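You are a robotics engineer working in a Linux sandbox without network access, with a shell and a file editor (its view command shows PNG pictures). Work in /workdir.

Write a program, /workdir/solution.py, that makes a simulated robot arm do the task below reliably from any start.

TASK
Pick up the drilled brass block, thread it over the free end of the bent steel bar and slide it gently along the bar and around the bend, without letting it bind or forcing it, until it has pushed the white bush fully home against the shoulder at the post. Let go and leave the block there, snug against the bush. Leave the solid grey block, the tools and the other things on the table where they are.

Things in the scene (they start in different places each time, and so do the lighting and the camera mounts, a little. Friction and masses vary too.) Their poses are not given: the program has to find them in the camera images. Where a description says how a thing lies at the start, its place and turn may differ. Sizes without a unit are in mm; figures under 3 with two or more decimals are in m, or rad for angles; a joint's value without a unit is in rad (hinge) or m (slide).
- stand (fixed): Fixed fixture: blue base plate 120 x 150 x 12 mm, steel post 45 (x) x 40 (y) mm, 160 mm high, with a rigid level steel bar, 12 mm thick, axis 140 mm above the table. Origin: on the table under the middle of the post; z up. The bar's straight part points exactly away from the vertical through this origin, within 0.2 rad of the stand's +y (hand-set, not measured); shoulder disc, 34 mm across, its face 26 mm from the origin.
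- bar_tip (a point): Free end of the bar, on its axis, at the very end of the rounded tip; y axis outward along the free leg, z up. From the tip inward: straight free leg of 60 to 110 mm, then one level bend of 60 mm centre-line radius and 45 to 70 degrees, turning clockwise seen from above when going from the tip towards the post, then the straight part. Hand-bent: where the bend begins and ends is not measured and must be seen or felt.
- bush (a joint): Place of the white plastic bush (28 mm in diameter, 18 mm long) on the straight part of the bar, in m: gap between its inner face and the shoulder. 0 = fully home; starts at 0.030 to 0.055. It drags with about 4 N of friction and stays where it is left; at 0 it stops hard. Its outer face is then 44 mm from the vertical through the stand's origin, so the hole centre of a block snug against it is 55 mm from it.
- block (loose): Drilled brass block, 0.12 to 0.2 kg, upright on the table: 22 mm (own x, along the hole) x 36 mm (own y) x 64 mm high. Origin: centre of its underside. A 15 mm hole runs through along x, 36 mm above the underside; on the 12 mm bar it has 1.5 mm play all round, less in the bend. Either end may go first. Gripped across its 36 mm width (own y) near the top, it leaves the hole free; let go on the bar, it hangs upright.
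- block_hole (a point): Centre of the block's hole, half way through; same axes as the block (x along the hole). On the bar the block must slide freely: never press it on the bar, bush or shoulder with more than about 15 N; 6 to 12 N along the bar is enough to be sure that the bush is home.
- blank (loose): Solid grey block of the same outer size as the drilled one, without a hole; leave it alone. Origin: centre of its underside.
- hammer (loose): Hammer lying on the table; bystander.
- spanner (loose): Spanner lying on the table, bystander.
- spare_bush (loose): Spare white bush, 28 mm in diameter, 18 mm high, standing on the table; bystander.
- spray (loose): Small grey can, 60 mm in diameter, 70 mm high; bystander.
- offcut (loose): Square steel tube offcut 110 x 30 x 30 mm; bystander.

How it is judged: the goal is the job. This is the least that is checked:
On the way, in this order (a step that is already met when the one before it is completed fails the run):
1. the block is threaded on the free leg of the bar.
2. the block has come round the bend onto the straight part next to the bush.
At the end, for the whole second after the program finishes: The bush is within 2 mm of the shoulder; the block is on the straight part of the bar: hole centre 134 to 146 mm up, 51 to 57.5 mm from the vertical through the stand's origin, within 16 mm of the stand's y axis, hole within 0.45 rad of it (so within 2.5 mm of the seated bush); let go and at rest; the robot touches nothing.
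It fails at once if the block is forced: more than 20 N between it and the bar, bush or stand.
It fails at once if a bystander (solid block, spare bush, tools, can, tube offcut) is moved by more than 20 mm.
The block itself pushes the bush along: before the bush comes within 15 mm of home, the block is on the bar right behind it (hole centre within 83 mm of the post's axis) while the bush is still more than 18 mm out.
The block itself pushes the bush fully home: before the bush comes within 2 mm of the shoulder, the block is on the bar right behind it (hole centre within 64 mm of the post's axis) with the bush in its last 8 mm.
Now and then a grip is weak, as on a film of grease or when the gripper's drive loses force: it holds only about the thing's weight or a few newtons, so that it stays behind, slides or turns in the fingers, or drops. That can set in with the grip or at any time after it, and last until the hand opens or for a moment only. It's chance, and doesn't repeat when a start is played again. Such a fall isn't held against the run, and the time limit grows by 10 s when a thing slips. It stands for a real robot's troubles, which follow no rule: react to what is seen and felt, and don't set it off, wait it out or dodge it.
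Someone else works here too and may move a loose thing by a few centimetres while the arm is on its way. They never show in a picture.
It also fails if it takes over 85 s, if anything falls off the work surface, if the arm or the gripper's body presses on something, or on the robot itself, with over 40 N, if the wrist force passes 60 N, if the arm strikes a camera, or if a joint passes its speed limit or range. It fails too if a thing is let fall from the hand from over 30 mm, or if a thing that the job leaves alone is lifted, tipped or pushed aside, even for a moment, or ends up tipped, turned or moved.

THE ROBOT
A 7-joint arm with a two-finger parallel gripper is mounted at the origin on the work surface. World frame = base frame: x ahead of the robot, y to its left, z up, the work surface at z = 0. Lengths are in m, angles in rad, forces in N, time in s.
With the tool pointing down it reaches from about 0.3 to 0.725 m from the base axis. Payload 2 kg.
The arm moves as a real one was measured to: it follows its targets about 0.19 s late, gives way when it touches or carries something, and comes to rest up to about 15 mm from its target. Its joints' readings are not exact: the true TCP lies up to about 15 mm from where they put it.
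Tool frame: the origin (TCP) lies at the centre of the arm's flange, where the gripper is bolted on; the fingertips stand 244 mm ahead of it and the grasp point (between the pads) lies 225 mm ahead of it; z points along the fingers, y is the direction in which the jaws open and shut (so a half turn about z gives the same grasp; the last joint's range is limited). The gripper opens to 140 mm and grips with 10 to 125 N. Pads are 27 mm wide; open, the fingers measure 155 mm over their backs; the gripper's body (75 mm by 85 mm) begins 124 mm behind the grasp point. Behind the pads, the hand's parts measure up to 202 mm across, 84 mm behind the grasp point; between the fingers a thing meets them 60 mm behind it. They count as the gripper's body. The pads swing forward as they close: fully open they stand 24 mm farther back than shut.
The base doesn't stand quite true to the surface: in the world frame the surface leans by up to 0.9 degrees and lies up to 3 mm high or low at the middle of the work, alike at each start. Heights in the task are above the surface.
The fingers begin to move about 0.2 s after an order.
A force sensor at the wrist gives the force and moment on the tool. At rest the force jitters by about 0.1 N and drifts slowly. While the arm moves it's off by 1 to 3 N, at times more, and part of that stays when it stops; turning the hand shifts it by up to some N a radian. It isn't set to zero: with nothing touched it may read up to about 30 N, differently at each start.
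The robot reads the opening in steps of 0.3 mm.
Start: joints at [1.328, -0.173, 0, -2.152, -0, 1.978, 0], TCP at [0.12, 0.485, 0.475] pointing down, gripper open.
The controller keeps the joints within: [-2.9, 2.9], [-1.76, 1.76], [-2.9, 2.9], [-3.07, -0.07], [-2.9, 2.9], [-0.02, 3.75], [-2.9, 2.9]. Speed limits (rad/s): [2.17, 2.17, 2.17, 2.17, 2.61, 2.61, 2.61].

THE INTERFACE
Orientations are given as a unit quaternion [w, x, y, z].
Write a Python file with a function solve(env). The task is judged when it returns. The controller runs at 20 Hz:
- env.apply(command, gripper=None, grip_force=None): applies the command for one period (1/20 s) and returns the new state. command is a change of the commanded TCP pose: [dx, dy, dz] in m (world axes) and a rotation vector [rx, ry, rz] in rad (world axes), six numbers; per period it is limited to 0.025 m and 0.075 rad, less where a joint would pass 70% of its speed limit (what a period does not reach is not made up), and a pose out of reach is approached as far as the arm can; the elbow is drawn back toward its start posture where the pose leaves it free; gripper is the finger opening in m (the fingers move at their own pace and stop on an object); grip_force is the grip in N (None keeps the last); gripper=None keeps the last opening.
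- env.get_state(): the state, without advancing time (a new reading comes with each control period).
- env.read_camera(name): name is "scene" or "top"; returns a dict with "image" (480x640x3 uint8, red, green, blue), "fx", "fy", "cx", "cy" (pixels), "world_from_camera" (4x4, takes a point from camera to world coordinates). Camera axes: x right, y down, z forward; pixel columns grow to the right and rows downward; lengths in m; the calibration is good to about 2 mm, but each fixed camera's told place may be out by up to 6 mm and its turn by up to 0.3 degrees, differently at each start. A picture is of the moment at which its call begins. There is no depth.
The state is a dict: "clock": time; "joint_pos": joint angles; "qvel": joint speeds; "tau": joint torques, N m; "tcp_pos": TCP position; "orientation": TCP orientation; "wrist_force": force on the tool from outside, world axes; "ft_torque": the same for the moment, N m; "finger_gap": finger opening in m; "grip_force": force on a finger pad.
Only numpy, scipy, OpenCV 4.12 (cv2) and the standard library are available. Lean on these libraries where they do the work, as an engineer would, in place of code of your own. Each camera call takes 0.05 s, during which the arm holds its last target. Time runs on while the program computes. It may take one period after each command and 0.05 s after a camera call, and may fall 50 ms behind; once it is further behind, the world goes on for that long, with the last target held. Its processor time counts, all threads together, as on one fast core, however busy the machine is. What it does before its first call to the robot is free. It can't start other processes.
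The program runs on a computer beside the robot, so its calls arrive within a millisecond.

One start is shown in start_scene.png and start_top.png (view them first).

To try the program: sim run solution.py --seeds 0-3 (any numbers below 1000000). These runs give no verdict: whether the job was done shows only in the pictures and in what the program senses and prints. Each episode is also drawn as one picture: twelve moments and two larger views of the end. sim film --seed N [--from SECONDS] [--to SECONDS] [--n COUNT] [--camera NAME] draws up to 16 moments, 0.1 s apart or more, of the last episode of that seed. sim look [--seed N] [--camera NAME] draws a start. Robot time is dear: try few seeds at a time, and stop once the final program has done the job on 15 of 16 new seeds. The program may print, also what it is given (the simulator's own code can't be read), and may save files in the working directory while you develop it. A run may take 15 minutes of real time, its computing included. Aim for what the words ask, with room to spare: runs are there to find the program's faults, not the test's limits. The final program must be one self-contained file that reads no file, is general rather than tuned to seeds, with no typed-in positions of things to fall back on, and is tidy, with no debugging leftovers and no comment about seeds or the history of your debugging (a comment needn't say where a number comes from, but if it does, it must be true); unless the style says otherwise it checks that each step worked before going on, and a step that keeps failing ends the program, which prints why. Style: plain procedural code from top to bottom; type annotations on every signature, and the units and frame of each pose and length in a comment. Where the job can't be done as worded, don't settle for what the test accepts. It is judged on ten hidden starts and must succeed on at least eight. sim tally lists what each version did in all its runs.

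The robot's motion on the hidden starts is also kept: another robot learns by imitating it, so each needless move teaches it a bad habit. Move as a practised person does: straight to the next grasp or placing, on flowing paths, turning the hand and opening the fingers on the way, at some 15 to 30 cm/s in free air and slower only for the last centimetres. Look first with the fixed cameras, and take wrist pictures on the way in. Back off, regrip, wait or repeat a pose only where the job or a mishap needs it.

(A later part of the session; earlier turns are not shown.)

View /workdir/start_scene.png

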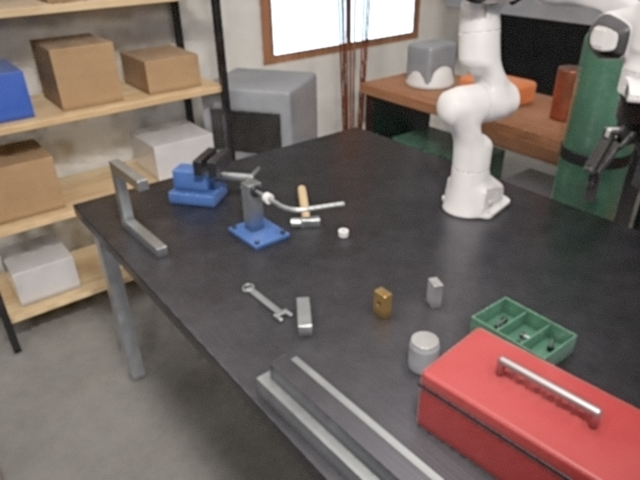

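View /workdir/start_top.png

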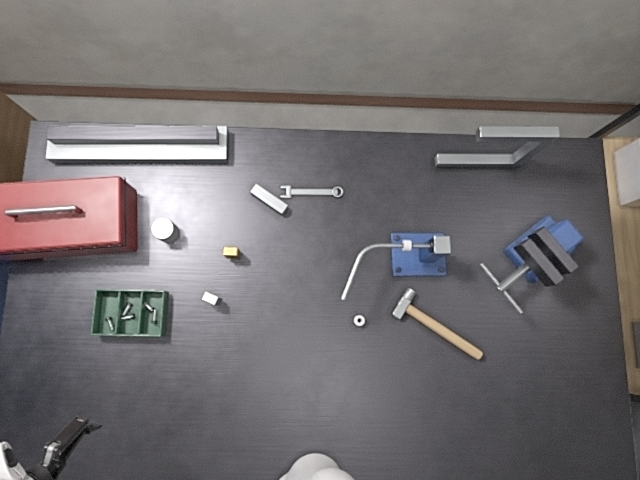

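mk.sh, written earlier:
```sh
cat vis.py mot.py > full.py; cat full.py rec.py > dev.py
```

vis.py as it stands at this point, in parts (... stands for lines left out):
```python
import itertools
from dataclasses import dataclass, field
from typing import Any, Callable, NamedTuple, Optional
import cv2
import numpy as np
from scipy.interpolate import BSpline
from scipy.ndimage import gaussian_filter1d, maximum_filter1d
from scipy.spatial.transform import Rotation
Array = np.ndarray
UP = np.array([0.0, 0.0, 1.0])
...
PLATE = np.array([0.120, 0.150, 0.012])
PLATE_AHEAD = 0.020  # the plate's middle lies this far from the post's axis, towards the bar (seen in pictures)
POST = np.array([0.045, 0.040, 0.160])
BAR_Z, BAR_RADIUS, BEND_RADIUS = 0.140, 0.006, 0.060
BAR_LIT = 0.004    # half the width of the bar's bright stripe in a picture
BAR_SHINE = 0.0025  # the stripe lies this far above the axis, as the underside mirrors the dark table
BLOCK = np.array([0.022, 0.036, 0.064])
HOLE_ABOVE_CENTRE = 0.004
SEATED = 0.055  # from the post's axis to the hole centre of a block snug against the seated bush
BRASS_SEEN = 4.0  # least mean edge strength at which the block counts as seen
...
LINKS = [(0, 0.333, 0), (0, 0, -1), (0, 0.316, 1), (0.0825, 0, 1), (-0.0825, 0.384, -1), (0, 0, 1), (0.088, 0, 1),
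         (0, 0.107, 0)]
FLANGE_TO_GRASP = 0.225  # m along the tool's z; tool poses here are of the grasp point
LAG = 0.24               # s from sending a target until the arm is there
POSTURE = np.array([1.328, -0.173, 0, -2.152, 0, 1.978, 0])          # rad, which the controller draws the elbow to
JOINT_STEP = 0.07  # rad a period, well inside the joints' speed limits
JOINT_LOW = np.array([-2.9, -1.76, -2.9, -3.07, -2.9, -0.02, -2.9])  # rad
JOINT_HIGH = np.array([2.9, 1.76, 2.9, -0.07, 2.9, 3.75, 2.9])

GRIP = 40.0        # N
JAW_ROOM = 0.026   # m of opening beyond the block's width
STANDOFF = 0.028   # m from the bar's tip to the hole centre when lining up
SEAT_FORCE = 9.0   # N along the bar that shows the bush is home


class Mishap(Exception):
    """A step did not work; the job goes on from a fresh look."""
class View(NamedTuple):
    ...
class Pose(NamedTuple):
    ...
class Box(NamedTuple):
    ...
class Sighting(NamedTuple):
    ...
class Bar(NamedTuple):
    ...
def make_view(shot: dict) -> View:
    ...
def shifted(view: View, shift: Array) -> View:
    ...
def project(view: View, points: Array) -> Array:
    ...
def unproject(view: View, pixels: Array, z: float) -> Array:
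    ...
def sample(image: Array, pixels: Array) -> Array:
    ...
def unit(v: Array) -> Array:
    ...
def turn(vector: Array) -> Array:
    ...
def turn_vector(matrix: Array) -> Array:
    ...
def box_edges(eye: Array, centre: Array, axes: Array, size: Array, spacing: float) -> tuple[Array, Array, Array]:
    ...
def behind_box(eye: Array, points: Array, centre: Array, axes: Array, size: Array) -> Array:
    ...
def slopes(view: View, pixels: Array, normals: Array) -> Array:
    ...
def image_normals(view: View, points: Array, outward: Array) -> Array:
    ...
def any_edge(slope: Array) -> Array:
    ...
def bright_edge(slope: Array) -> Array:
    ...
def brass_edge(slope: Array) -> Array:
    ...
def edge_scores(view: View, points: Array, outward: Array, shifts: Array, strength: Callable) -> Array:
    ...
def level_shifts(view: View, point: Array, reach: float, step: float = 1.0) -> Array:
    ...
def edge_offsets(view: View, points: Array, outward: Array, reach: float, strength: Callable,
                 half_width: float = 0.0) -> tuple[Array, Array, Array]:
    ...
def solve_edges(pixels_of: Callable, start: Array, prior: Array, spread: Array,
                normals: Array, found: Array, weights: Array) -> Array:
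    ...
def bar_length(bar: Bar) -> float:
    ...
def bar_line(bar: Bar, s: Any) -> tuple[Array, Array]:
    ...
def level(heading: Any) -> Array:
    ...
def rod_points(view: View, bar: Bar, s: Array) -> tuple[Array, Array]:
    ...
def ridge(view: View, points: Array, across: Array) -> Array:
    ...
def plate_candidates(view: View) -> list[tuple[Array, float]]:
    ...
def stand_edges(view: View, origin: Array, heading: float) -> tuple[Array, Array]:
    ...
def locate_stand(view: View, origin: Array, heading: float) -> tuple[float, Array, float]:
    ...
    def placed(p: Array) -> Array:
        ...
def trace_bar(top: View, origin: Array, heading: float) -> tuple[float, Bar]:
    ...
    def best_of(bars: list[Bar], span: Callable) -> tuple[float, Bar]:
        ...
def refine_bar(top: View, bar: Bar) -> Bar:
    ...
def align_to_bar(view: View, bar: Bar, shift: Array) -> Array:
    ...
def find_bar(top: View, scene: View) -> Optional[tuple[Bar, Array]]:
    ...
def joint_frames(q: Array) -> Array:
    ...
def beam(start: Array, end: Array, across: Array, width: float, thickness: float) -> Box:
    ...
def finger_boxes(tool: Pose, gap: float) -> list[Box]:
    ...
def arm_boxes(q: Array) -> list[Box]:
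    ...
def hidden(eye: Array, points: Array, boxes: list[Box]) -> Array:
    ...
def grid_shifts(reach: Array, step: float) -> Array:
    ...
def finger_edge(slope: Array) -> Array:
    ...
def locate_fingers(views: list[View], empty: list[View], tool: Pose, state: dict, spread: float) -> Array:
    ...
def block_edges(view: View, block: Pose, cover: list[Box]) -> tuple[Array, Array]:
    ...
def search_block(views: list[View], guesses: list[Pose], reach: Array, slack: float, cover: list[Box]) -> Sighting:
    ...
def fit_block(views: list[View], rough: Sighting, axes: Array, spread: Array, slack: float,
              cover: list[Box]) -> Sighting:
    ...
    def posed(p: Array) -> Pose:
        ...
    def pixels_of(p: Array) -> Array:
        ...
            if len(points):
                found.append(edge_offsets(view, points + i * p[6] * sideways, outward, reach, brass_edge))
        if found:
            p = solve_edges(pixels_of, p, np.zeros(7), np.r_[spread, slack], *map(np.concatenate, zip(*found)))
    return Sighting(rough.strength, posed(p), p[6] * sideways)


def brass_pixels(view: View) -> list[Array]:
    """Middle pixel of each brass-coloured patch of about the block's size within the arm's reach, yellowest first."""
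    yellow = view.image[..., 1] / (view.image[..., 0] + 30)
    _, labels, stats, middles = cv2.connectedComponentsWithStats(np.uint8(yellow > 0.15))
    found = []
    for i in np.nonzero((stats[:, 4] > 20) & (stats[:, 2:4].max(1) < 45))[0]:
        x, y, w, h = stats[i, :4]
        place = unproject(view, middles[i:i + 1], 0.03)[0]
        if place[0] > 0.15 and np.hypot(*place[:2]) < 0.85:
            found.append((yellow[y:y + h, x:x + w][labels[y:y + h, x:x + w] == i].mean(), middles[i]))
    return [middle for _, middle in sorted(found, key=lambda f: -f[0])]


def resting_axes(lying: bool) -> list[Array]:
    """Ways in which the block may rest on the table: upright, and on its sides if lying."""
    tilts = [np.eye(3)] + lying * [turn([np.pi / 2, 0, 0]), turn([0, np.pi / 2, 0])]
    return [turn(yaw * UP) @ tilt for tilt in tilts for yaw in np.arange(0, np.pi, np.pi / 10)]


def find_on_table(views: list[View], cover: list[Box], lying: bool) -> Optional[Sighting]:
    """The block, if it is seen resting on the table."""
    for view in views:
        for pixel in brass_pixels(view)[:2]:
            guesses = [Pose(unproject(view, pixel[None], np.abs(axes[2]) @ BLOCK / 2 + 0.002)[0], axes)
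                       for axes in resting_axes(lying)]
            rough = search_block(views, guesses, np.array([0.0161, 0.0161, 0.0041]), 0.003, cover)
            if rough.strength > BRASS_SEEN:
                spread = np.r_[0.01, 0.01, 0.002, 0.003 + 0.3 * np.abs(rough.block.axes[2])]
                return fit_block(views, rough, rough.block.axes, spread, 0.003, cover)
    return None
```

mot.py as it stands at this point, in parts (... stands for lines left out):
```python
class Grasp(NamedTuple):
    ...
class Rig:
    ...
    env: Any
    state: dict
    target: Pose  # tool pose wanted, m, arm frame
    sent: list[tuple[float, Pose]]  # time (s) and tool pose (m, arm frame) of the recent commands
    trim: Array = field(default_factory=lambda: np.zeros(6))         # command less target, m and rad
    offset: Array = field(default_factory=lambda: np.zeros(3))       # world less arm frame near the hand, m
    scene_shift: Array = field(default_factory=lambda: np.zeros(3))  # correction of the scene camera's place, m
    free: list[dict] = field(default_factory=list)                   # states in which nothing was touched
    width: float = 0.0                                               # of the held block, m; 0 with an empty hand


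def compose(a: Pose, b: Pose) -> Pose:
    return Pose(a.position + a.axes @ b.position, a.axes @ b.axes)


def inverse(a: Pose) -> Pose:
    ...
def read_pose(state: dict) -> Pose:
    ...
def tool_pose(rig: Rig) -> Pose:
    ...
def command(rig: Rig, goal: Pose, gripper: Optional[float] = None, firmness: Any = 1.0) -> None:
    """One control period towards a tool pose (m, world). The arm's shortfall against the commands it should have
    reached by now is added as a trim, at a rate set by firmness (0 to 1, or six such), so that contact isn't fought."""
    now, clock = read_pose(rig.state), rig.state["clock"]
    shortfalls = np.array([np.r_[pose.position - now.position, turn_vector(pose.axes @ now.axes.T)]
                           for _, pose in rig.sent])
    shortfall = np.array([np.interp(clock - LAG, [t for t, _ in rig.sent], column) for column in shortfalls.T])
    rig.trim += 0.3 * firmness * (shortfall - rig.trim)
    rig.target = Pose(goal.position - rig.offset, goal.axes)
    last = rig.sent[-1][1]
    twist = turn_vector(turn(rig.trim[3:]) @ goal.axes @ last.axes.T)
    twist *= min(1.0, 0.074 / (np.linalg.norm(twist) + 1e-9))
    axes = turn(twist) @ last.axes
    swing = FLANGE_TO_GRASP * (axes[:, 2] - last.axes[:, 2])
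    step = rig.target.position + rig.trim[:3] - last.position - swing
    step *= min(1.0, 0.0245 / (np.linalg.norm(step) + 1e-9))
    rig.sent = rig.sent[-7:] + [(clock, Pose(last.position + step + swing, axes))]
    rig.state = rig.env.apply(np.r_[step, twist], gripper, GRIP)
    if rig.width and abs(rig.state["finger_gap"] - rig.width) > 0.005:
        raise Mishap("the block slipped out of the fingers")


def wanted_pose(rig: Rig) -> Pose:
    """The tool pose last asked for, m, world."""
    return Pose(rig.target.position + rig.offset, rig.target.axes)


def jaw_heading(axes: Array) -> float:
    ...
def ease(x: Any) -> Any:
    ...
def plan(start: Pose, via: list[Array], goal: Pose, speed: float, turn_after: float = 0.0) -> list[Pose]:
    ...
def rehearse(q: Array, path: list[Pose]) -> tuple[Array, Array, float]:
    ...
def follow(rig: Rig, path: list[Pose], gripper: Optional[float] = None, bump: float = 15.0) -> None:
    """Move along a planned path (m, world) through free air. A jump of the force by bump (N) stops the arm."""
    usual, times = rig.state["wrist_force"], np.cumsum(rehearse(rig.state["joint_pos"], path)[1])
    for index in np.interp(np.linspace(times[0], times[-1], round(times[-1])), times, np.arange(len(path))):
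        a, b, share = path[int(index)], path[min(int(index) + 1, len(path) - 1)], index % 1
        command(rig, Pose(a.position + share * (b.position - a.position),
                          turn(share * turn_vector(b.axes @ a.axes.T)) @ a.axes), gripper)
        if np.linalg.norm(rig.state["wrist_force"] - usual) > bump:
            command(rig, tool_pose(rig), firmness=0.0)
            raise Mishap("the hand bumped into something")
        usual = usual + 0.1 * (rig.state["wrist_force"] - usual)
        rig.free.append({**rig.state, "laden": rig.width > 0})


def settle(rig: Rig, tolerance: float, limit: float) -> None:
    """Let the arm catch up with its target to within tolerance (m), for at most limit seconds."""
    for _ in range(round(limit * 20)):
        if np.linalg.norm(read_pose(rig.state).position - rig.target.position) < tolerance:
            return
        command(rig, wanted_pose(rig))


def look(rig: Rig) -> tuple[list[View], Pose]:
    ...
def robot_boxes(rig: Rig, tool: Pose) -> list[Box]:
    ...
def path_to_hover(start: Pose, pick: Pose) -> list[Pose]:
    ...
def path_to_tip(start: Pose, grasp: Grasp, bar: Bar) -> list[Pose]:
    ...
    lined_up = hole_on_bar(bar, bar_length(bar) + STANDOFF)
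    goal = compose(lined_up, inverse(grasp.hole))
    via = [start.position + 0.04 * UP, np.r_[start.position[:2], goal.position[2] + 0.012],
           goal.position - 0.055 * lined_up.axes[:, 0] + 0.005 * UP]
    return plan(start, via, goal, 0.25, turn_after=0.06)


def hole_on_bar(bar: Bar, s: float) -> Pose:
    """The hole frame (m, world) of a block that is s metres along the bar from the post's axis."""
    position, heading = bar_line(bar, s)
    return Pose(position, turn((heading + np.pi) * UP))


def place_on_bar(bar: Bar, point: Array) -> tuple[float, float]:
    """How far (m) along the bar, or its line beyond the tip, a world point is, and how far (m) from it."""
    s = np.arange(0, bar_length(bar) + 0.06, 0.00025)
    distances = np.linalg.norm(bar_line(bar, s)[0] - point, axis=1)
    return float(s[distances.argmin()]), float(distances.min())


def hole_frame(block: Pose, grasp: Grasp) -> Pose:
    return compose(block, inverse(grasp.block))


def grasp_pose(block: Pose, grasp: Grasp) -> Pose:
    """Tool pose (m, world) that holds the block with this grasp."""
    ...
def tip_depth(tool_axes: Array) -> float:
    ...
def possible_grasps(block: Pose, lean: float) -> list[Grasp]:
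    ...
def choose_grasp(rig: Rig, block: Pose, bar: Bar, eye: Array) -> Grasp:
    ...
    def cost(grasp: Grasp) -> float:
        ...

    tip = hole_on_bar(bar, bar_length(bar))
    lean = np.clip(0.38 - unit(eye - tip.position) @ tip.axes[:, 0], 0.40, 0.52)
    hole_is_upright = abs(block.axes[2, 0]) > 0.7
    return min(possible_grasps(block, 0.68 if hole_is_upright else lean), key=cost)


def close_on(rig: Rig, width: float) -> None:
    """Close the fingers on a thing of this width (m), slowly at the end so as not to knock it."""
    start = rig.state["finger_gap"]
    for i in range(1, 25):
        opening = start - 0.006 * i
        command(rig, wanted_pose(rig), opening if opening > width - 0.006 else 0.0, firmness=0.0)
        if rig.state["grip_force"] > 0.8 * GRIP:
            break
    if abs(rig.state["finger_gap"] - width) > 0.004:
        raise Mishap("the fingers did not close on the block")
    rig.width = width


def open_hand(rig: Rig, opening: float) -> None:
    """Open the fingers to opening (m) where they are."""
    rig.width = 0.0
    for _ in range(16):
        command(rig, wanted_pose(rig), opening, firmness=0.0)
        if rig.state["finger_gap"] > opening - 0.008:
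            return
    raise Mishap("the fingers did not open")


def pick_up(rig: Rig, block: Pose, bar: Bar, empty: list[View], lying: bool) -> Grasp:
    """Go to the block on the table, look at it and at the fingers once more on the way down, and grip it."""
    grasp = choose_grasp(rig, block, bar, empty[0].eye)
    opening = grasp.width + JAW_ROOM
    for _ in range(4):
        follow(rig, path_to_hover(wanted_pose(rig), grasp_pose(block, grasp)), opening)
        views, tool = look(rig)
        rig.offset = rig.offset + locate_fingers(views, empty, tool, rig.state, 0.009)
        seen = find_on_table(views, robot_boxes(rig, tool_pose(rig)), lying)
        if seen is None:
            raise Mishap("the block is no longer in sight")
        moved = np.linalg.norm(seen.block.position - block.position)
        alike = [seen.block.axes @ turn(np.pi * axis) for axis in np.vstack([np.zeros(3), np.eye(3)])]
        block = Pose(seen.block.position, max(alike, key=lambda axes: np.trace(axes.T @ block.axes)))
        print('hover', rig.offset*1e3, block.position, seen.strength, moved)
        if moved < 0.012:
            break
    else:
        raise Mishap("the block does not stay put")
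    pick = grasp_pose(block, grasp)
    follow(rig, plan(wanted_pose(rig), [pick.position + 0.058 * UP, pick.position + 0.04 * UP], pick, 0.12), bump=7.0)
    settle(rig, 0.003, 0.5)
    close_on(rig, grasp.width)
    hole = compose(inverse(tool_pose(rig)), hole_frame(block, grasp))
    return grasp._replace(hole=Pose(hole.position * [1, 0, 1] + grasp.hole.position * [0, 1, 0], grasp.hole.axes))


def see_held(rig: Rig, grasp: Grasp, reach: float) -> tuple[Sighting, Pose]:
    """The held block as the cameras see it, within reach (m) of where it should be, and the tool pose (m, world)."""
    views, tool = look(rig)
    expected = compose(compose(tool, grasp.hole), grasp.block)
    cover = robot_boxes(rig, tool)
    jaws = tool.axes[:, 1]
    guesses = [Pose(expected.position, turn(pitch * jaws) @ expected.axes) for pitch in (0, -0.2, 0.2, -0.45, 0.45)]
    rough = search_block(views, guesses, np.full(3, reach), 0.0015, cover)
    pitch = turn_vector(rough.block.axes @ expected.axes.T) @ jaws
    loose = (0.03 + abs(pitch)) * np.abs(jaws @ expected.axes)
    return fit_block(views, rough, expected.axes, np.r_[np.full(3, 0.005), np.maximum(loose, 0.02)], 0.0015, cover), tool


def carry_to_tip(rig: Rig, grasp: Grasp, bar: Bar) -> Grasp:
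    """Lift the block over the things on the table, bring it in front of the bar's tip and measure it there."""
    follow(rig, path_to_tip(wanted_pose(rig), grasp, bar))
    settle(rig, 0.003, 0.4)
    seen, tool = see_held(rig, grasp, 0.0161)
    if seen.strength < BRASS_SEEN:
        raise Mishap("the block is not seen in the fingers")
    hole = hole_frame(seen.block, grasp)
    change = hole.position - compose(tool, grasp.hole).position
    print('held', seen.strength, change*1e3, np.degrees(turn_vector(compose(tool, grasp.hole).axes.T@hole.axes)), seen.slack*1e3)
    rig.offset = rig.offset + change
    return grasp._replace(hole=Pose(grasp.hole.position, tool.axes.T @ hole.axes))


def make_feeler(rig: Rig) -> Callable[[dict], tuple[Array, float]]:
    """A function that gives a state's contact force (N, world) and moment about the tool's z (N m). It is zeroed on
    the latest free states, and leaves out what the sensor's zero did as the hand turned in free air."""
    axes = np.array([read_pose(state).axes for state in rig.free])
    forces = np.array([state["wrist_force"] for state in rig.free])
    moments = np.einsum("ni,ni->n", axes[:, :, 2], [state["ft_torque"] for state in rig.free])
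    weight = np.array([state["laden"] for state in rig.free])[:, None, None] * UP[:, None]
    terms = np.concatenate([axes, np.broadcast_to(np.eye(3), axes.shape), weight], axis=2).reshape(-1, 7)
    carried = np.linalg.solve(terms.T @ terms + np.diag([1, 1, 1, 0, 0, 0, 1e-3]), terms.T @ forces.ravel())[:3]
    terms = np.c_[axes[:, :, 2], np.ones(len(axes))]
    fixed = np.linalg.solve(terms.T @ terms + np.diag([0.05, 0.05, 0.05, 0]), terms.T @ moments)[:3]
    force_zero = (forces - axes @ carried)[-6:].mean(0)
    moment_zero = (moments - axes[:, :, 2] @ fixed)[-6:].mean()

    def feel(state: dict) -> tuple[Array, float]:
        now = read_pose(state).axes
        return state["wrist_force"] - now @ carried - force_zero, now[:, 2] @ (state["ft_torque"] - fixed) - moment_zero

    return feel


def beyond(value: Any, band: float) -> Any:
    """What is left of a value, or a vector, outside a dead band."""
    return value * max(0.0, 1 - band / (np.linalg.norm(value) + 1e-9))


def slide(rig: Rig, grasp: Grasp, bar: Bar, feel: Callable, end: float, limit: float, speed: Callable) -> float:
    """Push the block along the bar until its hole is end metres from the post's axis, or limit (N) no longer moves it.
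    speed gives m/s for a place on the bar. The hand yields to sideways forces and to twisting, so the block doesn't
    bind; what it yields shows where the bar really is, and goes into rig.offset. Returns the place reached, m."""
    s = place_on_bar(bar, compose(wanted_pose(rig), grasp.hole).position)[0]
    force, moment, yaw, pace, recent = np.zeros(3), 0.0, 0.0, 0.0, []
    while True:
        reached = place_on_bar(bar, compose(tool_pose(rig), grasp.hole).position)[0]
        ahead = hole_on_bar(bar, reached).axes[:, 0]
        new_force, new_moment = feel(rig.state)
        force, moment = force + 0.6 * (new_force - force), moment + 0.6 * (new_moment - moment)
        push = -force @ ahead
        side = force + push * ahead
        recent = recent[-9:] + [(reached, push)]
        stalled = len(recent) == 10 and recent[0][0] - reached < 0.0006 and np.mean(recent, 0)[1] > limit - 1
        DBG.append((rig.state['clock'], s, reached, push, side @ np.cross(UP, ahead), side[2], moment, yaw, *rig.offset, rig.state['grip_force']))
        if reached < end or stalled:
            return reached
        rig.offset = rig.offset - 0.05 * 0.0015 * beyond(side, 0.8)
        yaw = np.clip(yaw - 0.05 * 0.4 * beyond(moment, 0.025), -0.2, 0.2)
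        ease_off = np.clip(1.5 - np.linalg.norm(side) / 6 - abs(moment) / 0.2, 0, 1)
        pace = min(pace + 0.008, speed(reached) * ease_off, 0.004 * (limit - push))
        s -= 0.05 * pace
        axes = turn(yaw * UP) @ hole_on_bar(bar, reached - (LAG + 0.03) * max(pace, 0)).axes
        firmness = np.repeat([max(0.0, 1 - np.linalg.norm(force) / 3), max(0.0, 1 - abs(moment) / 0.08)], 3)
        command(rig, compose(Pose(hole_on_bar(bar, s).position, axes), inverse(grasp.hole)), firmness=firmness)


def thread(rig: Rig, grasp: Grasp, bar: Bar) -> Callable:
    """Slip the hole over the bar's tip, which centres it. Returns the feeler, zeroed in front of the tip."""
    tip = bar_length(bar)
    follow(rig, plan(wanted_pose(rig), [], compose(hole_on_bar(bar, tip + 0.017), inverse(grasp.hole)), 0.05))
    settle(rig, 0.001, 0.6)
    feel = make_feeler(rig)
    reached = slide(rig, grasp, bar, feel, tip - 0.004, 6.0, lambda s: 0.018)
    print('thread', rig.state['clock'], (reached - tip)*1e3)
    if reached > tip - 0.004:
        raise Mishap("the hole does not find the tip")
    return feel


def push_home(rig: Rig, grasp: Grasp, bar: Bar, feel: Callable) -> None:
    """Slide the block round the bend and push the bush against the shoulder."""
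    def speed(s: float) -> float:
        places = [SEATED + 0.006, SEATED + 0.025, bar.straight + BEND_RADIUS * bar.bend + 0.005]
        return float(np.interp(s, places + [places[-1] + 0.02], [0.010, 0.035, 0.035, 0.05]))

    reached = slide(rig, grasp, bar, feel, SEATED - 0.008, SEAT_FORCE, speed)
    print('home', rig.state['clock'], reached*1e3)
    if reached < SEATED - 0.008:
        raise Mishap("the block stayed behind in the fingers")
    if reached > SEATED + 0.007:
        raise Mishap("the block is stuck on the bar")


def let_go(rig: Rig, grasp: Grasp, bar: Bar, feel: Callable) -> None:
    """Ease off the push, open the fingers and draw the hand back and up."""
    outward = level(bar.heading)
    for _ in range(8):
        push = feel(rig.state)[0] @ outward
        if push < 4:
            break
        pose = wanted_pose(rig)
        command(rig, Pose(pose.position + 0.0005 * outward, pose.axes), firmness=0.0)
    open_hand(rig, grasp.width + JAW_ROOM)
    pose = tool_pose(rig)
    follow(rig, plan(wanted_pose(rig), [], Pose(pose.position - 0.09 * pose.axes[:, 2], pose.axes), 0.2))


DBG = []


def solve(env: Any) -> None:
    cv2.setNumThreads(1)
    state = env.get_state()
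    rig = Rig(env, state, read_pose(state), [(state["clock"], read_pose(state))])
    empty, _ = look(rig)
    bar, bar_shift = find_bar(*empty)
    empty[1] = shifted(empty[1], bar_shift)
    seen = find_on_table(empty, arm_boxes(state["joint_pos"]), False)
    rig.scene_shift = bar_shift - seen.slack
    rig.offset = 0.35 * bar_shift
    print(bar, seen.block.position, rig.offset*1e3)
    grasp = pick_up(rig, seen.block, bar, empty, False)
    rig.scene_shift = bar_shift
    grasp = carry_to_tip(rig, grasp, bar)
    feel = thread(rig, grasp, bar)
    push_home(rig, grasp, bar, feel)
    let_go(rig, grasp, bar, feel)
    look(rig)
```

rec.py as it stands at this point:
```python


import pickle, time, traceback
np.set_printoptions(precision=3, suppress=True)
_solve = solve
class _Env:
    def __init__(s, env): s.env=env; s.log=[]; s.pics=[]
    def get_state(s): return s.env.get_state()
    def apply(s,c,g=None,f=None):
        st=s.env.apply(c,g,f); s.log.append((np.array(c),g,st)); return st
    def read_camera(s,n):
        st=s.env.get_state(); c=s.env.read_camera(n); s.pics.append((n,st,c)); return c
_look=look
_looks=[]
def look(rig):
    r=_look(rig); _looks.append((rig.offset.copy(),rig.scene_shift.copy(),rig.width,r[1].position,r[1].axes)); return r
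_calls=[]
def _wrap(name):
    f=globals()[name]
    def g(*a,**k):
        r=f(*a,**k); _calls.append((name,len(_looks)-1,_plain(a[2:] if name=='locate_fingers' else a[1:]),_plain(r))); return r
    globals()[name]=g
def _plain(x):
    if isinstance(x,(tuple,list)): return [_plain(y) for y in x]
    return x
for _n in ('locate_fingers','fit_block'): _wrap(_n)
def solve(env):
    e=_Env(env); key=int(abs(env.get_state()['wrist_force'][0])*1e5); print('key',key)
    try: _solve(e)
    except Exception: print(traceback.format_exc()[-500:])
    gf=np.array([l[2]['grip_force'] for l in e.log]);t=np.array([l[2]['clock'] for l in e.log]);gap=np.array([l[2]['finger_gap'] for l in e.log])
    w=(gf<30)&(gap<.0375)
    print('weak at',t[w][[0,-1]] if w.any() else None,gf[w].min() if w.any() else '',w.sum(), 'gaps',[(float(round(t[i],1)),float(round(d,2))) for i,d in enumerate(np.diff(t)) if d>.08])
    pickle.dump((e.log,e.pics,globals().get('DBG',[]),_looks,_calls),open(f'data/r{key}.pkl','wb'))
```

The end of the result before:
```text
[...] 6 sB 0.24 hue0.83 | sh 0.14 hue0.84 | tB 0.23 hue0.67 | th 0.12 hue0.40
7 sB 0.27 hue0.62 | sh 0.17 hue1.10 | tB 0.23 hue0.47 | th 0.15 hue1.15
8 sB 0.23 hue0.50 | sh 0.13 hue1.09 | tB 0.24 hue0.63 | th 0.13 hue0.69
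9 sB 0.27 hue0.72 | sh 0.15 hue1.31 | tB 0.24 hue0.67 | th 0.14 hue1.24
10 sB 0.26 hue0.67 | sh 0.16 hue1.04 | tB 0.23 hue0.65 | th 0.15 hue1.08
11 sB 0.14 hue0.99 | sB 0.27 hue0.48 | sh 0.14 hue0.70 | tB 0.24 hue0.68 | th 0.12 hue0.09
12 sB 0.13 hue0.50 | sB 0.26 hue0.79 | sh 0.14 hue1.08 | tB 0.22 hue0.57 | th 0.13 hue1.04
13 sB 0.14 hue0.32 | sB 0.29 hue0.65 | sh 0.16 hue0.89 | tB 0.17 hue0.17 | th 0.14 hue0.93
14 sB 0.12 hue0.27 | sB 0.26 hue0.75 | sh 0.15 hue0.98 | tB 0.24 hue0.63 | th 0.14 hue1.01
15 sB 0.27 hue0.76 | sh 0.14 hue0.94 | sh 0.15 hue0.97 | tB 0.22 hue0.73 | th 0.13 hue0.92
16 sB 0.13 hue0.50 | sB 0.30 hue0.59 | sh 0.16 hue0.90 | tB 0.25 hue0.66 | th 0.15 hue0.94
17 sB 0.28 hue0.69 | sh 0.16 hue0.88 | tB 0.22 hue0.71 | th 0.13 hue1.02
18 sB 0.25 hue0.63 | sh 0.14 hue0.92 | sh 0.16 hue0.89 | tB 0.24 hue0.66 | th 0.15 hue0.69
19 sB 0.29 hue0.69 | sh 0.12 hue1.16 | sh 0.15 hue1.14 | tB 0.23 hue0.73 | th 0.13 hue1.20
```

```bash
cd /workdir; python3 - <<'E'
s=open('vis.py').read()
i=s.index("def brass_pixels")
s=s[:i]+'''def brass_pixels(view: View) -> list[Array]:
    """Middle pixel of each brass-coloured patch within the arm's reach, yellowest first. Wood is paler."""
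    yellow = view.image[..., 1] / (view.image[..., 0] + 30)
    _, labels, stats, middles = cv2.connectedComponentsWithStats(np.uint8(yellow > 0.14))
    found = []
    for i in np.nonzero((stats[:, 4] > 20) & (stats[:, 2:4].max(1) < 45))[0]:
        x, y, w, h = stats[i, :4]
        place = unproject(view, middles[i:i + 1], 0.03)[0]
        colour = np.percentile(yellow[y:y + h, x:x + w][labels[y:y + h, x:x + w] == i], 85)
        if colour > 0.19 and place[0] > 0.15 and np.hypot(*place[:2]) < 0.85:
            found.append((colour, middles[i]))
    return [middle for _, middle in sorted(found, key=lambda f: -f[0])]


def fit_on_table(views: list[View], rough: Sighting, slack: float, cover: list[Box]) -> Sighting:
    """Refine a sighting of the block resting on the table."""
    spread = np.r_[0.01, 0.01, 0.001, 0.003 + 0.3 * np.abs(rough.block.axes[2])]
    return fit_block(views, rough, rough.block.axes, spread, slack, cover)


def find_on_table(views: list[View], cover: list[Box], may_lie: bool, slack: float) -> Optional[Sighting]:
    """The block, if it is seen standing on the table or, if it may lie, resting on any of its faces."""
    tilts = [np.eye(3), turn([np.pi / 2, 0, 0]), turn([0, np.pi / 2, 0])][:3 if may_lie else 1]
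    ways = [turn(yaw * UP) @ tilt for tilt in tilts for yaw in np.arange(0, np.pi, np.pi / 10)]
    sightings = []
    for view in views:
        for pixel in brass_pixels(view)[:2]:
            guesses = [Pose(unproject(view, pixel[None], np.abs(axes[2]) @ BLOCK / 2 + 0.002)[0], axes)
                       for axes in ways]
            sightings.append(search_block(views, guesses, np.array([0.0161, 0.0161, 0.0041]), slack, cover))
    rough = max(sightings, key=lambda seen: seen.strength, default=None)
    if rough is None or rough.strength < BRASS_SEEN:
        return None
    seen = fit_on_table(views, rough, slack, cover)
    return seen._replace(block=right_way_up(views, seen.block, cover)) if may_lie else seen


def right_way_up(views: list[View], block: Pose, cover: list[Box]) -> Pose:
    """The block's pose, or the same turned end for end: whichever puts the hole where its rim is seen."""
    ring = np.roll(level(np.linspace(0, 2 * np.pi, 16, endpoint=False)), 1, axis=1)

    def rim(pose: Pose) -> float:
        strength = 1.0 * pose.axes[2, 2]  # a standing block has hardly turned over
        for view in views:
            facing = unit(view.eye - pose.position) @ pose.axes[:, 0]
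            middle = pose.position + pose.axes @ [np.sign(facing) * BLOCK[0] / 2, 0, HOLE_ABOVE_CENTRE]
            if abs(facing) > 0.3 and not hidden(view.eye, middle[None], cover)[0]:
                points, outward = middle + 0.0065 * ring @ pose.axes.T, ring @ pose.axes.T
                strength += any_edge(slopes(view, project(view, points), image_normals(view, points, outward))).mean()
        return strength

    return max((block, Pose(block.position, block.axes @ turn([np.pi, 0, 0]))), key=rim)


def hole_on_bar(bar: Bar, s: float) -> Pose:
    """The hole frame (m, world) of a block that is s metres along the bar from the post's axis."""
    position, heading = bar_line(bar, s)
    return Pose(position, turn((heading + np.pi) * UP))


def place_on_bar(bar: Bar, point: Array) -> float:
    """How far (m) from the post's axis a world point is along the bar, or along its line beyond the tip."""
    s = np.arange(0, bar_length(bar) + 0.06, 0.0002)
    return float(s[np.linalg.norm(bar_line(bar, s)[0] - point, axis=1).argmin()])


def hole_centre(block: Pose) -> Array:
    return block.position + HOLE_ABOVE_CENTRE * block.axes[:, 2]


def find_on_bar(views: list[View], bar: Bar, span: tuple[float, float], rolls: list[float],
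                cover: list[Box]) -> Optional[Sighting]:
    """The block, if it is seen hanging on the bar within span (m from the post's axis), turned about the bar by
    about one of rolls (rad)."""
    guesses = []
    for s, roll in itertools.product(np.arange(*np.clip(span, SEATED, bar_length(bar) + 0.001), 0.006), rolls):
        hole = hole_on_bar(bar, s)
        axes = hole.axes @ turn([roll, 0, 0])
        guesses.append(Pose(hole.position - 0.0015 * UP - HOLE_ABOVE_CENTRE * axes[:, 2], axes))
    rough = search_block(views, guesses, np.array([0.0041, 0.0041, 0.0021]), 0.0015, cover)
    if rough.strength < BRASS_SEEN:
        return None
    return fit_block(views, rough, rough.block.axes, np.array([0.005, 0.005, 0.002, 0.15, 0.02, 0.07]), 0.0015, cover)
'''
open('vis.py','w').write(s)

s=open('mot.py').read()
i=s.index("def hole_on_bar");j=s.index("def hole_frame");s=s[:i]+s[j:]
i=s.index("def close_on")
s=s[:i]+'''def open_hand(rig: Rig, opening: float) -> None:
    """Open the fingers to opening (m) where they are."""
    rig.width = 0.0
    for _ in range(16):
        command(rig, wanted_pose(rig), opening, firmness=0.0)
        if rig.state["finger_gap"] > opening - 0.008:
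            return
    raise Mishap("the fingers did not open")


def close_on(rig: Rig, block: Pose, grasp: Grasp) -> Grasp:
    """Close the fingers, gently enough not to knock the block (m, world). Returns the grasp as it came out."""
    for _ in range(2):
        for opening in grasp.width + JAW_ROOM - 0.006 * np.arange(1, 21):
            command(rig, wanted_pose(rig), opening if opening > grasp.width - 0.006 else 0.0, firmness=0.0)
            if rig.state["grip_force"] > WEAK_GRIP:
                break
        if abs(rig.state["finger_gap"] - grasp.width) > 0.004:
            raise Mishap("the fingers did not close on the block")
        if rig.state["grip_force"] > WEAK_GRIP:
            rig.width = grasp.width
            hole = compose(inverse(tool_pose(rig)), hole_frame(block, grasp)).position
            hole[1] = grasp.hole.position[1]  # the jaws centre the block
            return grasp._replace(hole=Pose(hole, grasp.hole.axes))
        open_hand(rig, grasp.width + JAW_ROOM)
    raise Mishap("the grip is weak")


def look_again(views: list[View], block: Pose, cover: list[Box], may_lie: bool) -> Pose:
    """The pose (m, world) of the block on the table, which someone may have moved since it was seen at block."""
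    still = search_block(views, [block], np.array([0.0041, 0.0041, 0.0]), 0.001, cover)
    patches = [unproject(views[1], pixel[None], block.position[2])[0] for pixel in brass_pixels(views[1])]
    if still.strength > BRASS_SEEN and any(np.linalg.norm(p - block.position) < 0.012 for p in patches):
        return fit_block(views, still, block.axes, np.r_[0.003, 0.003, 0.0003, 0.002 + 0.05 * np.abs(block.axes[2])],
                         0.001, cover).block
    seen = find_on_table(views, cover, may_lie, 0.001)
    if seen is None:
        raise Mishap("the block is no longer in sight")
    alike = [seen.block.axes @ turn(np.pi * axis) for axis in np.vstack([np.zeros(3), np.eye(3)])]
    return Pose(seen.block.position, max(alike, key=lambda axes: np.trace(axes.T @ block.axes)))


def pick_up(rig: Rig, block: Pose, bar: Bar, empty: list[View], may_lie: bool) -> tuple[Pose, Grasp]:
    """Go to the block (m, world) on the table, look at it and at the fingers once more from just above, and grip it.
    Returns where it stood and the grasp."""
    grasp = choose_grasp(rig, block, bar, empty[0].eye)
    for _ in range(4):
        follow(rig, path_to_hover(wanted_pose(rig), grasp_pose(block, grasp)), grasp.width + JAW_ROOM)
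        views, tool = look(rig)
        rig.offset = rig.offset + locate_fingers(views, empty, tool, rig.state, 0.009)
        before, block = block, look_again(views, block, robot_boxes(rig, tool_pose(rig)), may_lie)
        print('hover', rig.offset*1e3, block.position, (block.position-before.position)*1e3)
        if np.linalg.norm(block.position - before.position) < 0.012:
            pick = grasp_pose(block, grasp)
            via = [pick.position + 0.058 * UP, pick.position + 0.04 * UP]
            follow(rig, plan(wanted_pose(rig), via, pick, 0.14), bump=6.0)
            settle(rig, 0.003, 0.5)
            return block, close_on(rig, block, grasp)
    raise Mishap("the block does not stay put")


def measure_hold(rig: Rig, grasp: Grasp) -> Grasp:
    """Look at the held block, correct rig.offset by where it is and return the grasp with the turn it has."""
    views, tool = look(rig)
    expected = compose(compose(tool, grasp.hole), grasp.block)
    cover, jaws = robot_boxes(rig, tool), tool.axes[:, 1]
    guesses = [Pose(expected.position, turn(pitch * jaws) @ expected.axes) for pitch in (0, -0.2, 0.2, -0.45, 0.45)]
    rough = search_block(views, guesses, np.full(3, 0.0161), 0.0015, cover)
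    if rough.strength < BRASS_SEEN:
        raise Mishap("the block is not seen in the fingers")
    pitch = abs(turn_vector(rough.block.axes @ expected.axes.T) @ jaws)
    spread = np.r_[np.full(3, 0.005), np.maximum((0.03 + pitch) * np.abs(jaws @ expected.axes), 0.02)]
    hole = hole_frame(fit_block(views, rough, expected.axes, spread, 0.0015, cover).block, grasp)
    change = hole.position - compose(tool, grasp.hole).position
    print('held', rough.strength, change*1e3, np.degrees(turn_vector(compose(tool, grasp.hole).axes.T@hole.axes)))
    rig.offset = rig.offset + change
    return grasp._replace(hole=Pose(grasp.hole.position, tool.axes.T @ hole.axes))


def make_feeler(rig: Rig) -> Callable[[], Array]:
    """A function that gives the contact force (N, world), zeroed on the latest readings in free air. Part of the
    sensor's zero turns with the hand; that part is fitted to all the readings in free air and left out."""
    axes, forces, laden = map(np.array, zip(*rig.free))
    terms = np.concatenate([axes, np.broadcast_to(np.eye(3), axes.shape), laden[:, None, None] * UP[:, None]], 2)
    terms = terms.reshape(-1, 7)
    turning = np.linalg.solve(terms.T @ terms + np.diag([1, 1, 1, 0, 0, 0, 1e-3]), terms.T @ forces.ravel())[:3]
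    zero = (forces - axes @ turning)[-6:].mean(0)
    return lambda: rig.state["wrist_force"] - read_pose(rig.state).axes @ turning - zero


def slide(rig: Rig, grasp: Grasp, bar: Bar, feel: Callable, end: float, limit: float) -> tuple[float, float]:
    """Push the block along the bar until its hole is end metres from the post's axis, or limit (N) no longer moves it.
    The hand yields to sideways forces, so the block doesn't bind; what it yields shows where the bar really is and
    goes into rig.offset. Returns the place reached (m) and the push there (N)."""
    tip, bend_start = bar_length(bar), bar_length(bar) - bar.leg
    places = [SEATED + 0.004, SEATED + 0.02, bar.straight + 0.005, bar.straight + 0.015, bend_start + 0.005,
              bend_start + 0.025, tip - 0.015, tip + 0.003]
    speeds = [0.016, 0.05, 0.05, 0.04, 0.04, 0.07, 0.07, 0.022]  # m/s at those places
    s = place_on_bar(bar, compose(wanted_pose(rig), grasp.hole).position)
    force, pace, recent, weak = np.zeros(3), rig.pace, [], 0
    for _ in range(400):
        reached = place_on_bar(bar, compose(tool_pose(rig), grasp.hole).position)
        ahead = hole_on_bar(bar, reached).axes[:, 0]
        force = force + 0.6 * (feel() - force)
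        push = -force @ ahead
        side = force + push * ahead
        recent = recent[-5:] + [(reached, push)]
        DBG.append((rig.state['clock'], s, reached, push, side @ np.cross(UP, ahead), side[2], pace, np.degrees(turn_vector(hole_on_bar(bar, reached).axes.T @ compose(tool_pose(rig), grasp.hole).axes))[2], *rig.offset, rig.state['grip_force']))
        if reached < end or (recent[0][0] - reached < 0.0004 and np.mean(recent, 0)[1] > limit - 1):
            rig.pace = pace if reached < end else 0.0
            return reached, push
        weak = weak + 1 if rig.state["grip_force"] < WEAK_GRIP else 0
        if weak > 3 and reached < tip - 0.02:
            raise Mishap("the grip has gone weak")
        sideways = np.linalg.norm(side)
        rig.offset = rig.offset - 0.05 * YIELD * side * max(0.0, 1 - 0.7 / (sideways + 1e-9))
        cruise = np.interp(reached - LAG * pace, places, speeds) * np.clip(1.5 - sideways / 6, 0, 1)
        pace = min(pace + 0.008, cruise, 1.4 * YIELD * (limit - push))
        s -= 0.05 * pace
        hole = Pose(hole_on_bar(bar, s).position, hole_on_bar(bar, reached - LAG * max(pace, 0)).axes)
        firmness = np.repeat([max(0.0, 1 - np.linalg.norm(force) / 2.5), 0.4], 3)
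        command(rig, compose(hole, inverse(grasp.hole)), firmness=firmness)
    raise Mishap("the block makes no headway")


def thread(rig: Rig, grasp: Grasp, bar: Bar) -> tuple[Grasp, Callable]:
    """Carry the block to the bar, line it up by sight and slip the hole over the tip, which centres it.
    If the tip meets the block's face instead, try beside that spot. Returns the grasp and the feeler."""
    tip = bar_length(bar)
    lined_up = hole_on_bar(bar, tip + STANDOFF)
    follow(rig, path_to_tip(wanted_pose(rig), grasp, bar))
    for left, up in ((0, 0), (0, 0.005), (0, -0.005), (0.005, 0), (-0.005, 0), (0, 0.010), (0, -0.010)):  # m
        settle(rig, 0.004, 0.3)
        grasp = measure_hold(rig, grasp)
        rig.offset = rig.offset - lined_up.axes @ [0, left, up]
        follow(rig, plan(wanted_pose(rig), [], compose(hole_on_bar(bar, tip + 0.017), inverse(grasp.hole)), 0.05))
        settle(rig, 0.0012, 0.6)
        feel, rig.pace = make_feeler(rig), 0.0
        reached, push = slide(rig, grasp, bar, feel, tip + 0.001, 6.0)
        print('thread', rig.state['clock'], (reached - tip)*1e3, push)
        if reached < tip + 0.001 and push < 2.5:
            return grasp, feel
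        rig.target = read_pose(rig.state)
        follow(rig, plan(wanted_pose(rig), [], compose(lined_up, inverse(grasp.hole)), 0.06))
    raise Mishap("the hole does not find the tip")


def push_home(rig: Rig, grasp: Grasp, bar: Bar, feel: Callable) -> None:
    """Slide the block round the bend and push the bush until it stops against the shoulder."""
    reached, push = slide(rig, grasp, bar, feel, SEATED - 0.008, SEAT_FORCE)
    print('home', rig.state['clock'], reached*1e3, push)
    if reached < SEATED - 0.008:
        raise Mishap("the block stayed behind in the fingers")
    if reached > SEATED + 0.008:
        raise Mishap("the block stuck on the way")


def let_go(rig: Rig, grasp: Grasp) -> None:
    """Take the push off, so that the hand doesn't spring forward, and open the fingers."""
    start, now = wanted_pose(rig), tool_pose(rig)
    for share in (0.4, 0.8, 1.0, 1.0):
        command(rig, Pose(start.position + 0.85 * share * (now.position - start.position), start.axes), firmness=0.0)
    open_hand(rig, grasp.width + JAW_ROOM)


def withdraw(rig: Rig, distance: float) -> None:
    """Draw the hand back along its own axis by distance (m)."""
    pose = wanted_pose(rig)
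    follow(rig, plan(pose, [], Pose(pose.position - distance * pose.axes[:, 2], pose.axes), 0.2))


def hanging_rolls(grasp: Grasp) -> list[float]:
    """Turns about the bar (rad) that the block may have once let go: it swings unless it was held upright."""
    return [0.0] if grasp.block.axes[2, 2] > 0.9 else list(np.arange(-5, 7) * np.pi / 6)


def check_home(rig: Rig, grasp: Grasp, bar: Bar) -> None:
    """See that the block hangs where it does when it is snug against the seated bush."""
    if grasp.block.axes[2, 2] < 0.9:
        wait(rig, 2.0)
    views, tool = look(rig)
    seen = find_on_bar(views, bar, (SEATED, SEATED + 0.04), hanging_rolls(grasp), robot_boxes(rig, tool))
    if seen is None:
        raise Mishap("the block is not seen at the bush")
    gap = place_on_bar(bar, hole_centre(seen.block)) - SEATED
    print('gap', gap*1e3, seen.strength, hole_centre(seen.block)[2])
    if gap > 0.004:
        raise Mishap(f"the block hangs {gap * 1000:.0f} mm short of home")


def regrip_on_bar(rig: Rig, block: Pose, bar: Bar) -> tuple[Grasp, Callable]:
    """Take hold of the block (m, world) where it hangs on the bar. Returns the grasp and the feeler."""
    hole, now = hole_on_bar(bar, place_on_bar(bar, hole_centre(block))), tool_pose(rig)
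    quarter = turn([round(turn_vector(hole.axes.T @ block.axes)[0] / (np.pi / 2)) * np.pi / 2, 0, 0])
    block = Pose(hole.position - 0.0015 * UP - HOLE_ABOVE_CENTRE * (hole.axes @ quarter)[:, 2], hole.axes @ quarter)
    grasp = max(possible_grasps(block, 0.48), key=lambda g: np.trace(grasp_pose(block, g).axes.T @ now.axes))
    open_hand(rig, grasp.width + JAW_ROOM)
    follow(rig, plan(wanted_pose(rig), [], grasp_pose(block, grasp), 0.1), bump=8.0)
    settle(rig, 0.0015, 0.6)
    wait(rig, 0.15)
    feel, rig.pace = make_feeler(rig), 0.0
    return close_on(rig, block, grasp), feel


def put_back(rig: Rig, grasp: Grasp, block: Pose) -> None:
    """Set the held block down where it was picked up (block: m, world), feeling for the table."""
    start, place = wanted_pose(rig), grasp_pose(block, grasp)
    via = [start.position - 0.05 * compose(start, grasp.hole).axes[:, 0], np.r_[place.position[:2], 0.17],
           place.position + 0.07 * UP]
    follow(rig, plan(start, via, Pose(place.position + 0.02 * UP, place.axes), 0.2), bump=8.0)
    wait(rig, 0.4)
    feel = make_feeler(rig)
    for height in np.arange(0.02, -0.035, -0.0015):
        command(rig, Pose(place.position + height * UP, place.axes), firmness=0.0)
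        if feel()[2] > 3.0:
            return
    raise Mishap("the block found no table under it")


def find_again(rig: Rig, grasp: Optional[Grasp], bar: Bar, empty: list[View]) -> tuple[Pose, bool]:
    """With the hand empty, find the block (m, world) after a mishap, and say whether it hangs on the bar."""
    if tool_pose(rig).position[2] < 0.1:
        pose = wanted_pose(rig)
        follow(rig, plan(pose, [], Pose(np.r_[pose.position[:2], 0.125], pose.axes), 0.15))
    for _ in range(3):
        wait(rig, 0.3 if rig.threaded else 0.7)
        views, tool = look(rig)
        if rig.threaded:
            rig.offset = rig.offset + locate_fingers(views, empty, tool, rig.state, 0.004)
        cover = robot_boxes(rig, tool_pose(rig))
        seen = None
        if rig.threaded:
            s = place_on_bar(bar, tool.position)
            seen = find_on_bar(views, bar, (s - 0.07, s + 0.07), hanging_rolls(grasp), cover)
        if seen is not None:
            return seen.block, True
        seen = find_on_table(views, cover, True, 0.002)
        if seen is not None:
            return seen.block, False
        withdraw(rig, 0.09)
    raise Mishap("the block is nowhere to be seen")


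DBG = []


def solve(env: Any) -> None:
    cv2.setNumThreads(1)
    state = env.get_state()
    rig = Rig(env, state, read_pose(state), [(state["clock"], read_pose(state))])

    # Look: the bar, then the block, in the top camera's frame, with the scene camera made to agree.
    empty, _ = look(rig)
    found = find_bar(*empty)
    if found is None:
        print("Stopped: the stand and its bar are not in sight.")
        return
    bar, bar_shift = found
    empty[1] = shifted(empty[1], bar_shift)
    seen = find_on_table(empty, arm_boxes(state["joint_pos"]), False, 0.003)
    if seen is None:
        print("Stopped: the brass block is not in sight.")
        return
    block, grasp, table_shift = seen.block, None, bar_shift - seen.slack
    rig.offset = 0.35 * bar_shift  # the truth is likely between the two cameras
    print(np.array(bar), seen.block.position, rig.offset*1e3)

    for attempt in range(6):
        try:
            if rig.threaded:
                grasp, feel = regrip_on_bar(rig, block, bar)
            else:
                rig.scene_shift = table_shift
                block, grasp = pick_up(rig, block, bar, empty, may_lie=attempt > 0)
                rig.scene_shift = bar_shift
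                grasp, feel = thread(rig, grasp, bar)
                rig.threaded = True
            push_home(rig, grasp, bar, feel)
            let_go(rig, grasp)
            withdraw(rig, 0.09)
            check_home(rig, grasp, bar)
            print("Done: the bush is home and the block hangs against it.")
            return
        except Mishap as mishap:
            print(f"At {rig.state['clock']:.1f} s {mishap}.")
        try:
            if rig.width and rig.threaded:
                let_go(rig, grasp)
            elif rig.width:
                put_back(rig, grasp, block)
            open_hand(rig, max(rig.state["finger_gap"], (grasp.width if grasp else BLOCK[1]) + JAW_ROOM))
            block, rig.threaded = find_again(rig, grasp, bar, empty)
            print('found', block.position, block.axes[2], rig.threaded)
        except Mishap as mishap:
            print(f"Stopped: {mishap}.")
            return
    print("Stopped: too many mishaps.")
'''
s=s.replace('''        raise Mishap("the block slipped out of the fingers")''','''        rig.width = 0.0
        raise Mishap("the block slipped out of the fingers")''')
s=s.replace('''    free: list[dict] = field(default_factory=list)                   # states in which nothing was touched
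''','''    free: list[tuple] = field(default_factory=list)                  # tool axes, force (N), laden: in free air
    pace: float = 0.0                                                # along the bar, m/s
    threaded: bool = False
''')
s=s.replace('''        command(rig, Pose(a.position + share * (b.position - a.position),
                          turn(share * turn_vector(b.axes @ a.axes.T)) @ a.axes), gripper)''','''        free_step(rig, Pose(a.position + share * (b.position - a.position),
                            turn(share * turn_vector(b.axes @ a.axes.T)) @ a.axes), gripper)''')
s=s.replace('''        rig.free.append({**rig.state, "laden": rig.width > 0})
''','')
s=s.replace("def wanted_pose",'''def free_step(rig: Rig, goal: Pose, gripper: Optional[float] = None) -> None:
    """One control period in free air. The trim learns more slowly at speed, where the lag is less well known."""
    speed = np.linalg.norm(goal.position - wanted_pose(rig).position) / 0.05
    command(rig, goal, gripper, firmness=1 / (1 + speed / 0.1))
    rig.free.append((read_pose(rig.state).axes, rig.state["wrist_force"], rig.width > 0))


def wanted_pose''')
s=s.replace('''            return
        command(rig, wanted_pose(rig))
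''','''            return
        free_step(rig, wanted_pose(rig))


def wait(rig: Rig, seconds: float) -> None:
    for _ in range(round(seconds * 20)):
        free_step(rig, wanted_pose(rig))
''')
open('mot.py','w').write(s)
s=open('vis.py').read()
s=s.replace("JAW_ROOM =","WEAK_GRIP = 30.0   # N; a grip below this has gone weak\nYIELD = 0.005      # m/s for each N of contact force\nJAW_ROOM =")
open('vis.py','w').write(s)
s=open('rec.py').read()
s=s.replace("def solve(env):",'''_close=close_on
def close_on(rig,block,grasp):
    r=_close(rig,block,grasp); _calls.append(('close',len(_looks)-1,_plain([block,grasp]),_plain(r))); return r
def solve(env):''').replace("('locate_fingers','fit_block')","('locate_fingers','fit_block','search_block')")
open('rec.py','w').write(s)
E
sh mk.sh; sim run dev.py --seeds 1-6
```

```text
seed 1: ran (47.24 s, 1.29 s of it while the program computed)
  peaks (forces smoothed over 0.04 s; joint_speed as a share of its limit): {'wrist_N': 9.28, 'joint_speed': 0.52}
  printed:
    key 207390
    [ 0.658 -0.228  1.539  0.141  0.972  0.1  ] [0.437 0.223 0.036] [-4.401 -0.562  0.   ]
    At 2.6 s the block is no longer in sight.
    found [0.436 0.223 0.036] [-0.  0.  1.] False
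    hover [-10.885   4.907  -5.421] [0.436 0.224 0.036] [ 0.187  0.556 -0.025]
    held 4.00849028523763 [-4.348  8.747 -4.301] [ 0.036 14.226 -0.031]
    thread 10.7833 0.41217534351356555 4.326877645339688
    held 4.539305768694196 [ 8.709 -0.718 -3.209] [ 0.011 -9.336 -0.007]
    thread 13.9833 -0.18782465648642388 0.30940811536155155
    home 21.0333 48.800000000000004 8.547226087438426
    At 22.4 s the block is not seen at the bush.
    found [ 0.661 -0.171  0.134] [-0.002  0.03   1.   ] True
    At 25.5 s the grip has gone weak.
    found [ 0.66  -0.173  0.133] [-0.002  0.02   1.   ] True
    home 31.9583 53.00000000000001 8.731865885538978
    At 33.4 s the block is not seen at the bush.
    found [ 0.659 -0.174  0.133] [-0.005 -0.011  1.   ] True
    home 38.025 53.00000000000001 8.63281064806594
    At 39.4 s the block is not seen at the bush.
    found [ 0.66  -0.174  0.133] [-0.003  0.017  1.   ] True
    home 43.9833 53.00000000000001 8.632628977671816
    At 45.4 s the block is not seen at the bush.
    found [ 0.66  -0.173  0.133] [-0.003 -0.001  1.   ] True
    Stopped: too many mishaps.
    weak at [25.317 25.867] 9.57305867683317 12 gaps [(2.5, 0.26), (3.4, 0.38), (4.0, 0.21), (8.2, 0.15), (11.8, 0.15), (22.3, 0.15), (22.8, 0.23), (26.3, 0.38), (27.7, 0.22), (33.3, 0.15), (33.7, 0.22), (39.3, 0.15), (39.8, 0.21), (45.3, 0.15)]
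seed 2: ran (18.19 s, 0.49 s of it while the program computed)
  peaks (forces smoothed over 0.04 s; joint_speed as a share of its limit): {'wrist_N': 8.27, 'joint_speed': 0.57}; upsets: ['block was moved 19 mm at 2.5 s']
  printed:
    key 54465
    [ 0.557 -0.172  1.566  0.15   0.798  0.071] [0.643 0.304 0.038] [ 0.467 -5.121  0.   ]
    hover [-2.044  3.051 -0.782] [0.659 0.295 0.038] [15.733 -9.144  0.287]
    hover [-2.277  2.498  0.011] [0.657 0.299 0.038] [-2.07   3.789 -0.028]
    held 5.732773868726647 [ 5.653 -5.421 -3.178] [ 0.021  0.423 -0.438]
    thread 9.4917 0.09110230050052293 0.4087660238010296
    home 15.4917 50.6 8.57051758541502
    gap -0.3999999999999976 5.459876582307635 0.13341322058213545
    Done: the bush is home and the block hangs against it.
    weak at None  0 gaps [(3.1, 0.28), (3.8, 0.2), (8.1, 0.15)]
seed 3: ran (19.14 s, 0.39 s of it while the program computed)
  peaks (forces smoothed over 0.04 s; joint_speed as a share of its limit): {'wrist_N': 8.65, 'joint_speed': 0.61}; upsets: ['block was moved 25 mm at 2.4 s']
  printed:
    key 659980
    [ 0.694 -0.186  1.418  0.144  0.85   0.083] [0.688 0.198 0.034] [ 0.095 -1.949  0.   ]
    hover [-8.024  2.021  4.326] [0.674 0.22  0.036] [-13.805  21.627   2.064]
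    hover [-7.944  1.689  3.835] [0.677 0.22  0.036] [ 2.962 -0.341  0.024]
    held 4.846316693071006 [ 1.076 -1.537 -2.203] [ 0.021 -0.519 -0.049]
    thread 9.6417 -0.5662956929708418 0.7402152592295697
    home 16.4417 49.60000000000001 8.578216968526542
    gap 1.0000000000000009 4.943294576498178 0.13503189346728747
    Done: the bush is home and the block hangs against it.
    weak at None  0 gaps [(3.5, 0.26), (4.1, 0.15), (7.6, 0.15)]
seed 4: ran (18.23 s, 0.48 s of it while the program computed)
  peaks (forces smoothed over 0.04 s; joint_speed as a share of its limit): {'wrist_N': 9.65, 'joint_speed': 0.59}
  printed:
    key 1645317
    [ 0.648 -0.288  1.574  0.142  0.856  0.097] [0.469 0.263 0.036] [-0.614  2.452  0.   ]
    hover [-10.262   3.319   0.917] [0.468 0.261 0.039] [-0.664 -1.381  3.261]
    held 4.28695191277398 [-3.408  0.099 -2.993] [0.007 0.776 0.01 ]
    thread 8.5333 0.43750017737259617 0.7080082508361185
    home 15.4833 47.800000000000004 8.61328546450835
    gap -0.7999999999999952 4.424050467354911 0.1342029123864471
    Done: the bush is home and the block hangs against it.
    weak at None  0 gaps [(2.5, 0.27), (6.7, 0.15)]
seed 5: ran (17.31 s, 0.26 s of it while the program computed)
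  peaks (forces smoothed over 0.04 s; joint_speed as a share of its limit): {'wrist_N': 8.3, 'joint_speed': 0.52}
  printed:
    key 318706
    [ 0.668 -0.119  1.363  0.139  0.806  0.081] [0.455 0.228 0.035] [0.193 3.171 0.   ]
    hover [-8.934  2.428  5.982] [0.456 0.228 0.035] [0.217 0.36  0.025]
    held 4.353270373277262 [ 0.564 -0.573 -6.017] [-0.117  1.423 -0.044]
    thread 8.1083 0.5915271154011137 0.6887339761790164
    home 14.6083 48.2 8.51685968584389
    gap 1.1999999999999997 4.358789983785377 0.1382234134317516
    Done: the bush is home and the block hangs against it.
    weak at None  0 gaps [(2.5, 0.15), (6.2, 0.15)]
seed 6: ran (13.37 s, 1.07 s of it while the program computed)
  peaks (forces smoothed over 0.04 s; joint_speed as a share of its limit): {'wrist_N': 2.05, 'joint_speed': 0.54}
  printed:
    key 728307
    [ 0.608 -0.155  1.767  0.151  0.93   0.091] [0.549 0.23  0.033] [-2.176  1.147  0.   ]
    At 3.0 s the block is no longer in sight.
    Stopped: the block is nowhere to be seen.
    weak at None  0 gaps [(2.9, 0.27), (3.9, 0.38), (5.7, 0.36), (7.5, 0.35)]
seed 1 drawn, picture: /workdir/pics/film_32_1.png
seed 2 drawn, picture: /workdir/pics/film_32_2.png
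seed 3 drawn, picture: /workdir/pics/film_32_3.png
seed 4 drawn, picture: /workdir/pics/film_32_4.png
seed 5 drawn, picture: /workdir/pics/film_32_5.png
seed 6 drawn, picture: /workdir/pics/film_32_6.png
6 run
```

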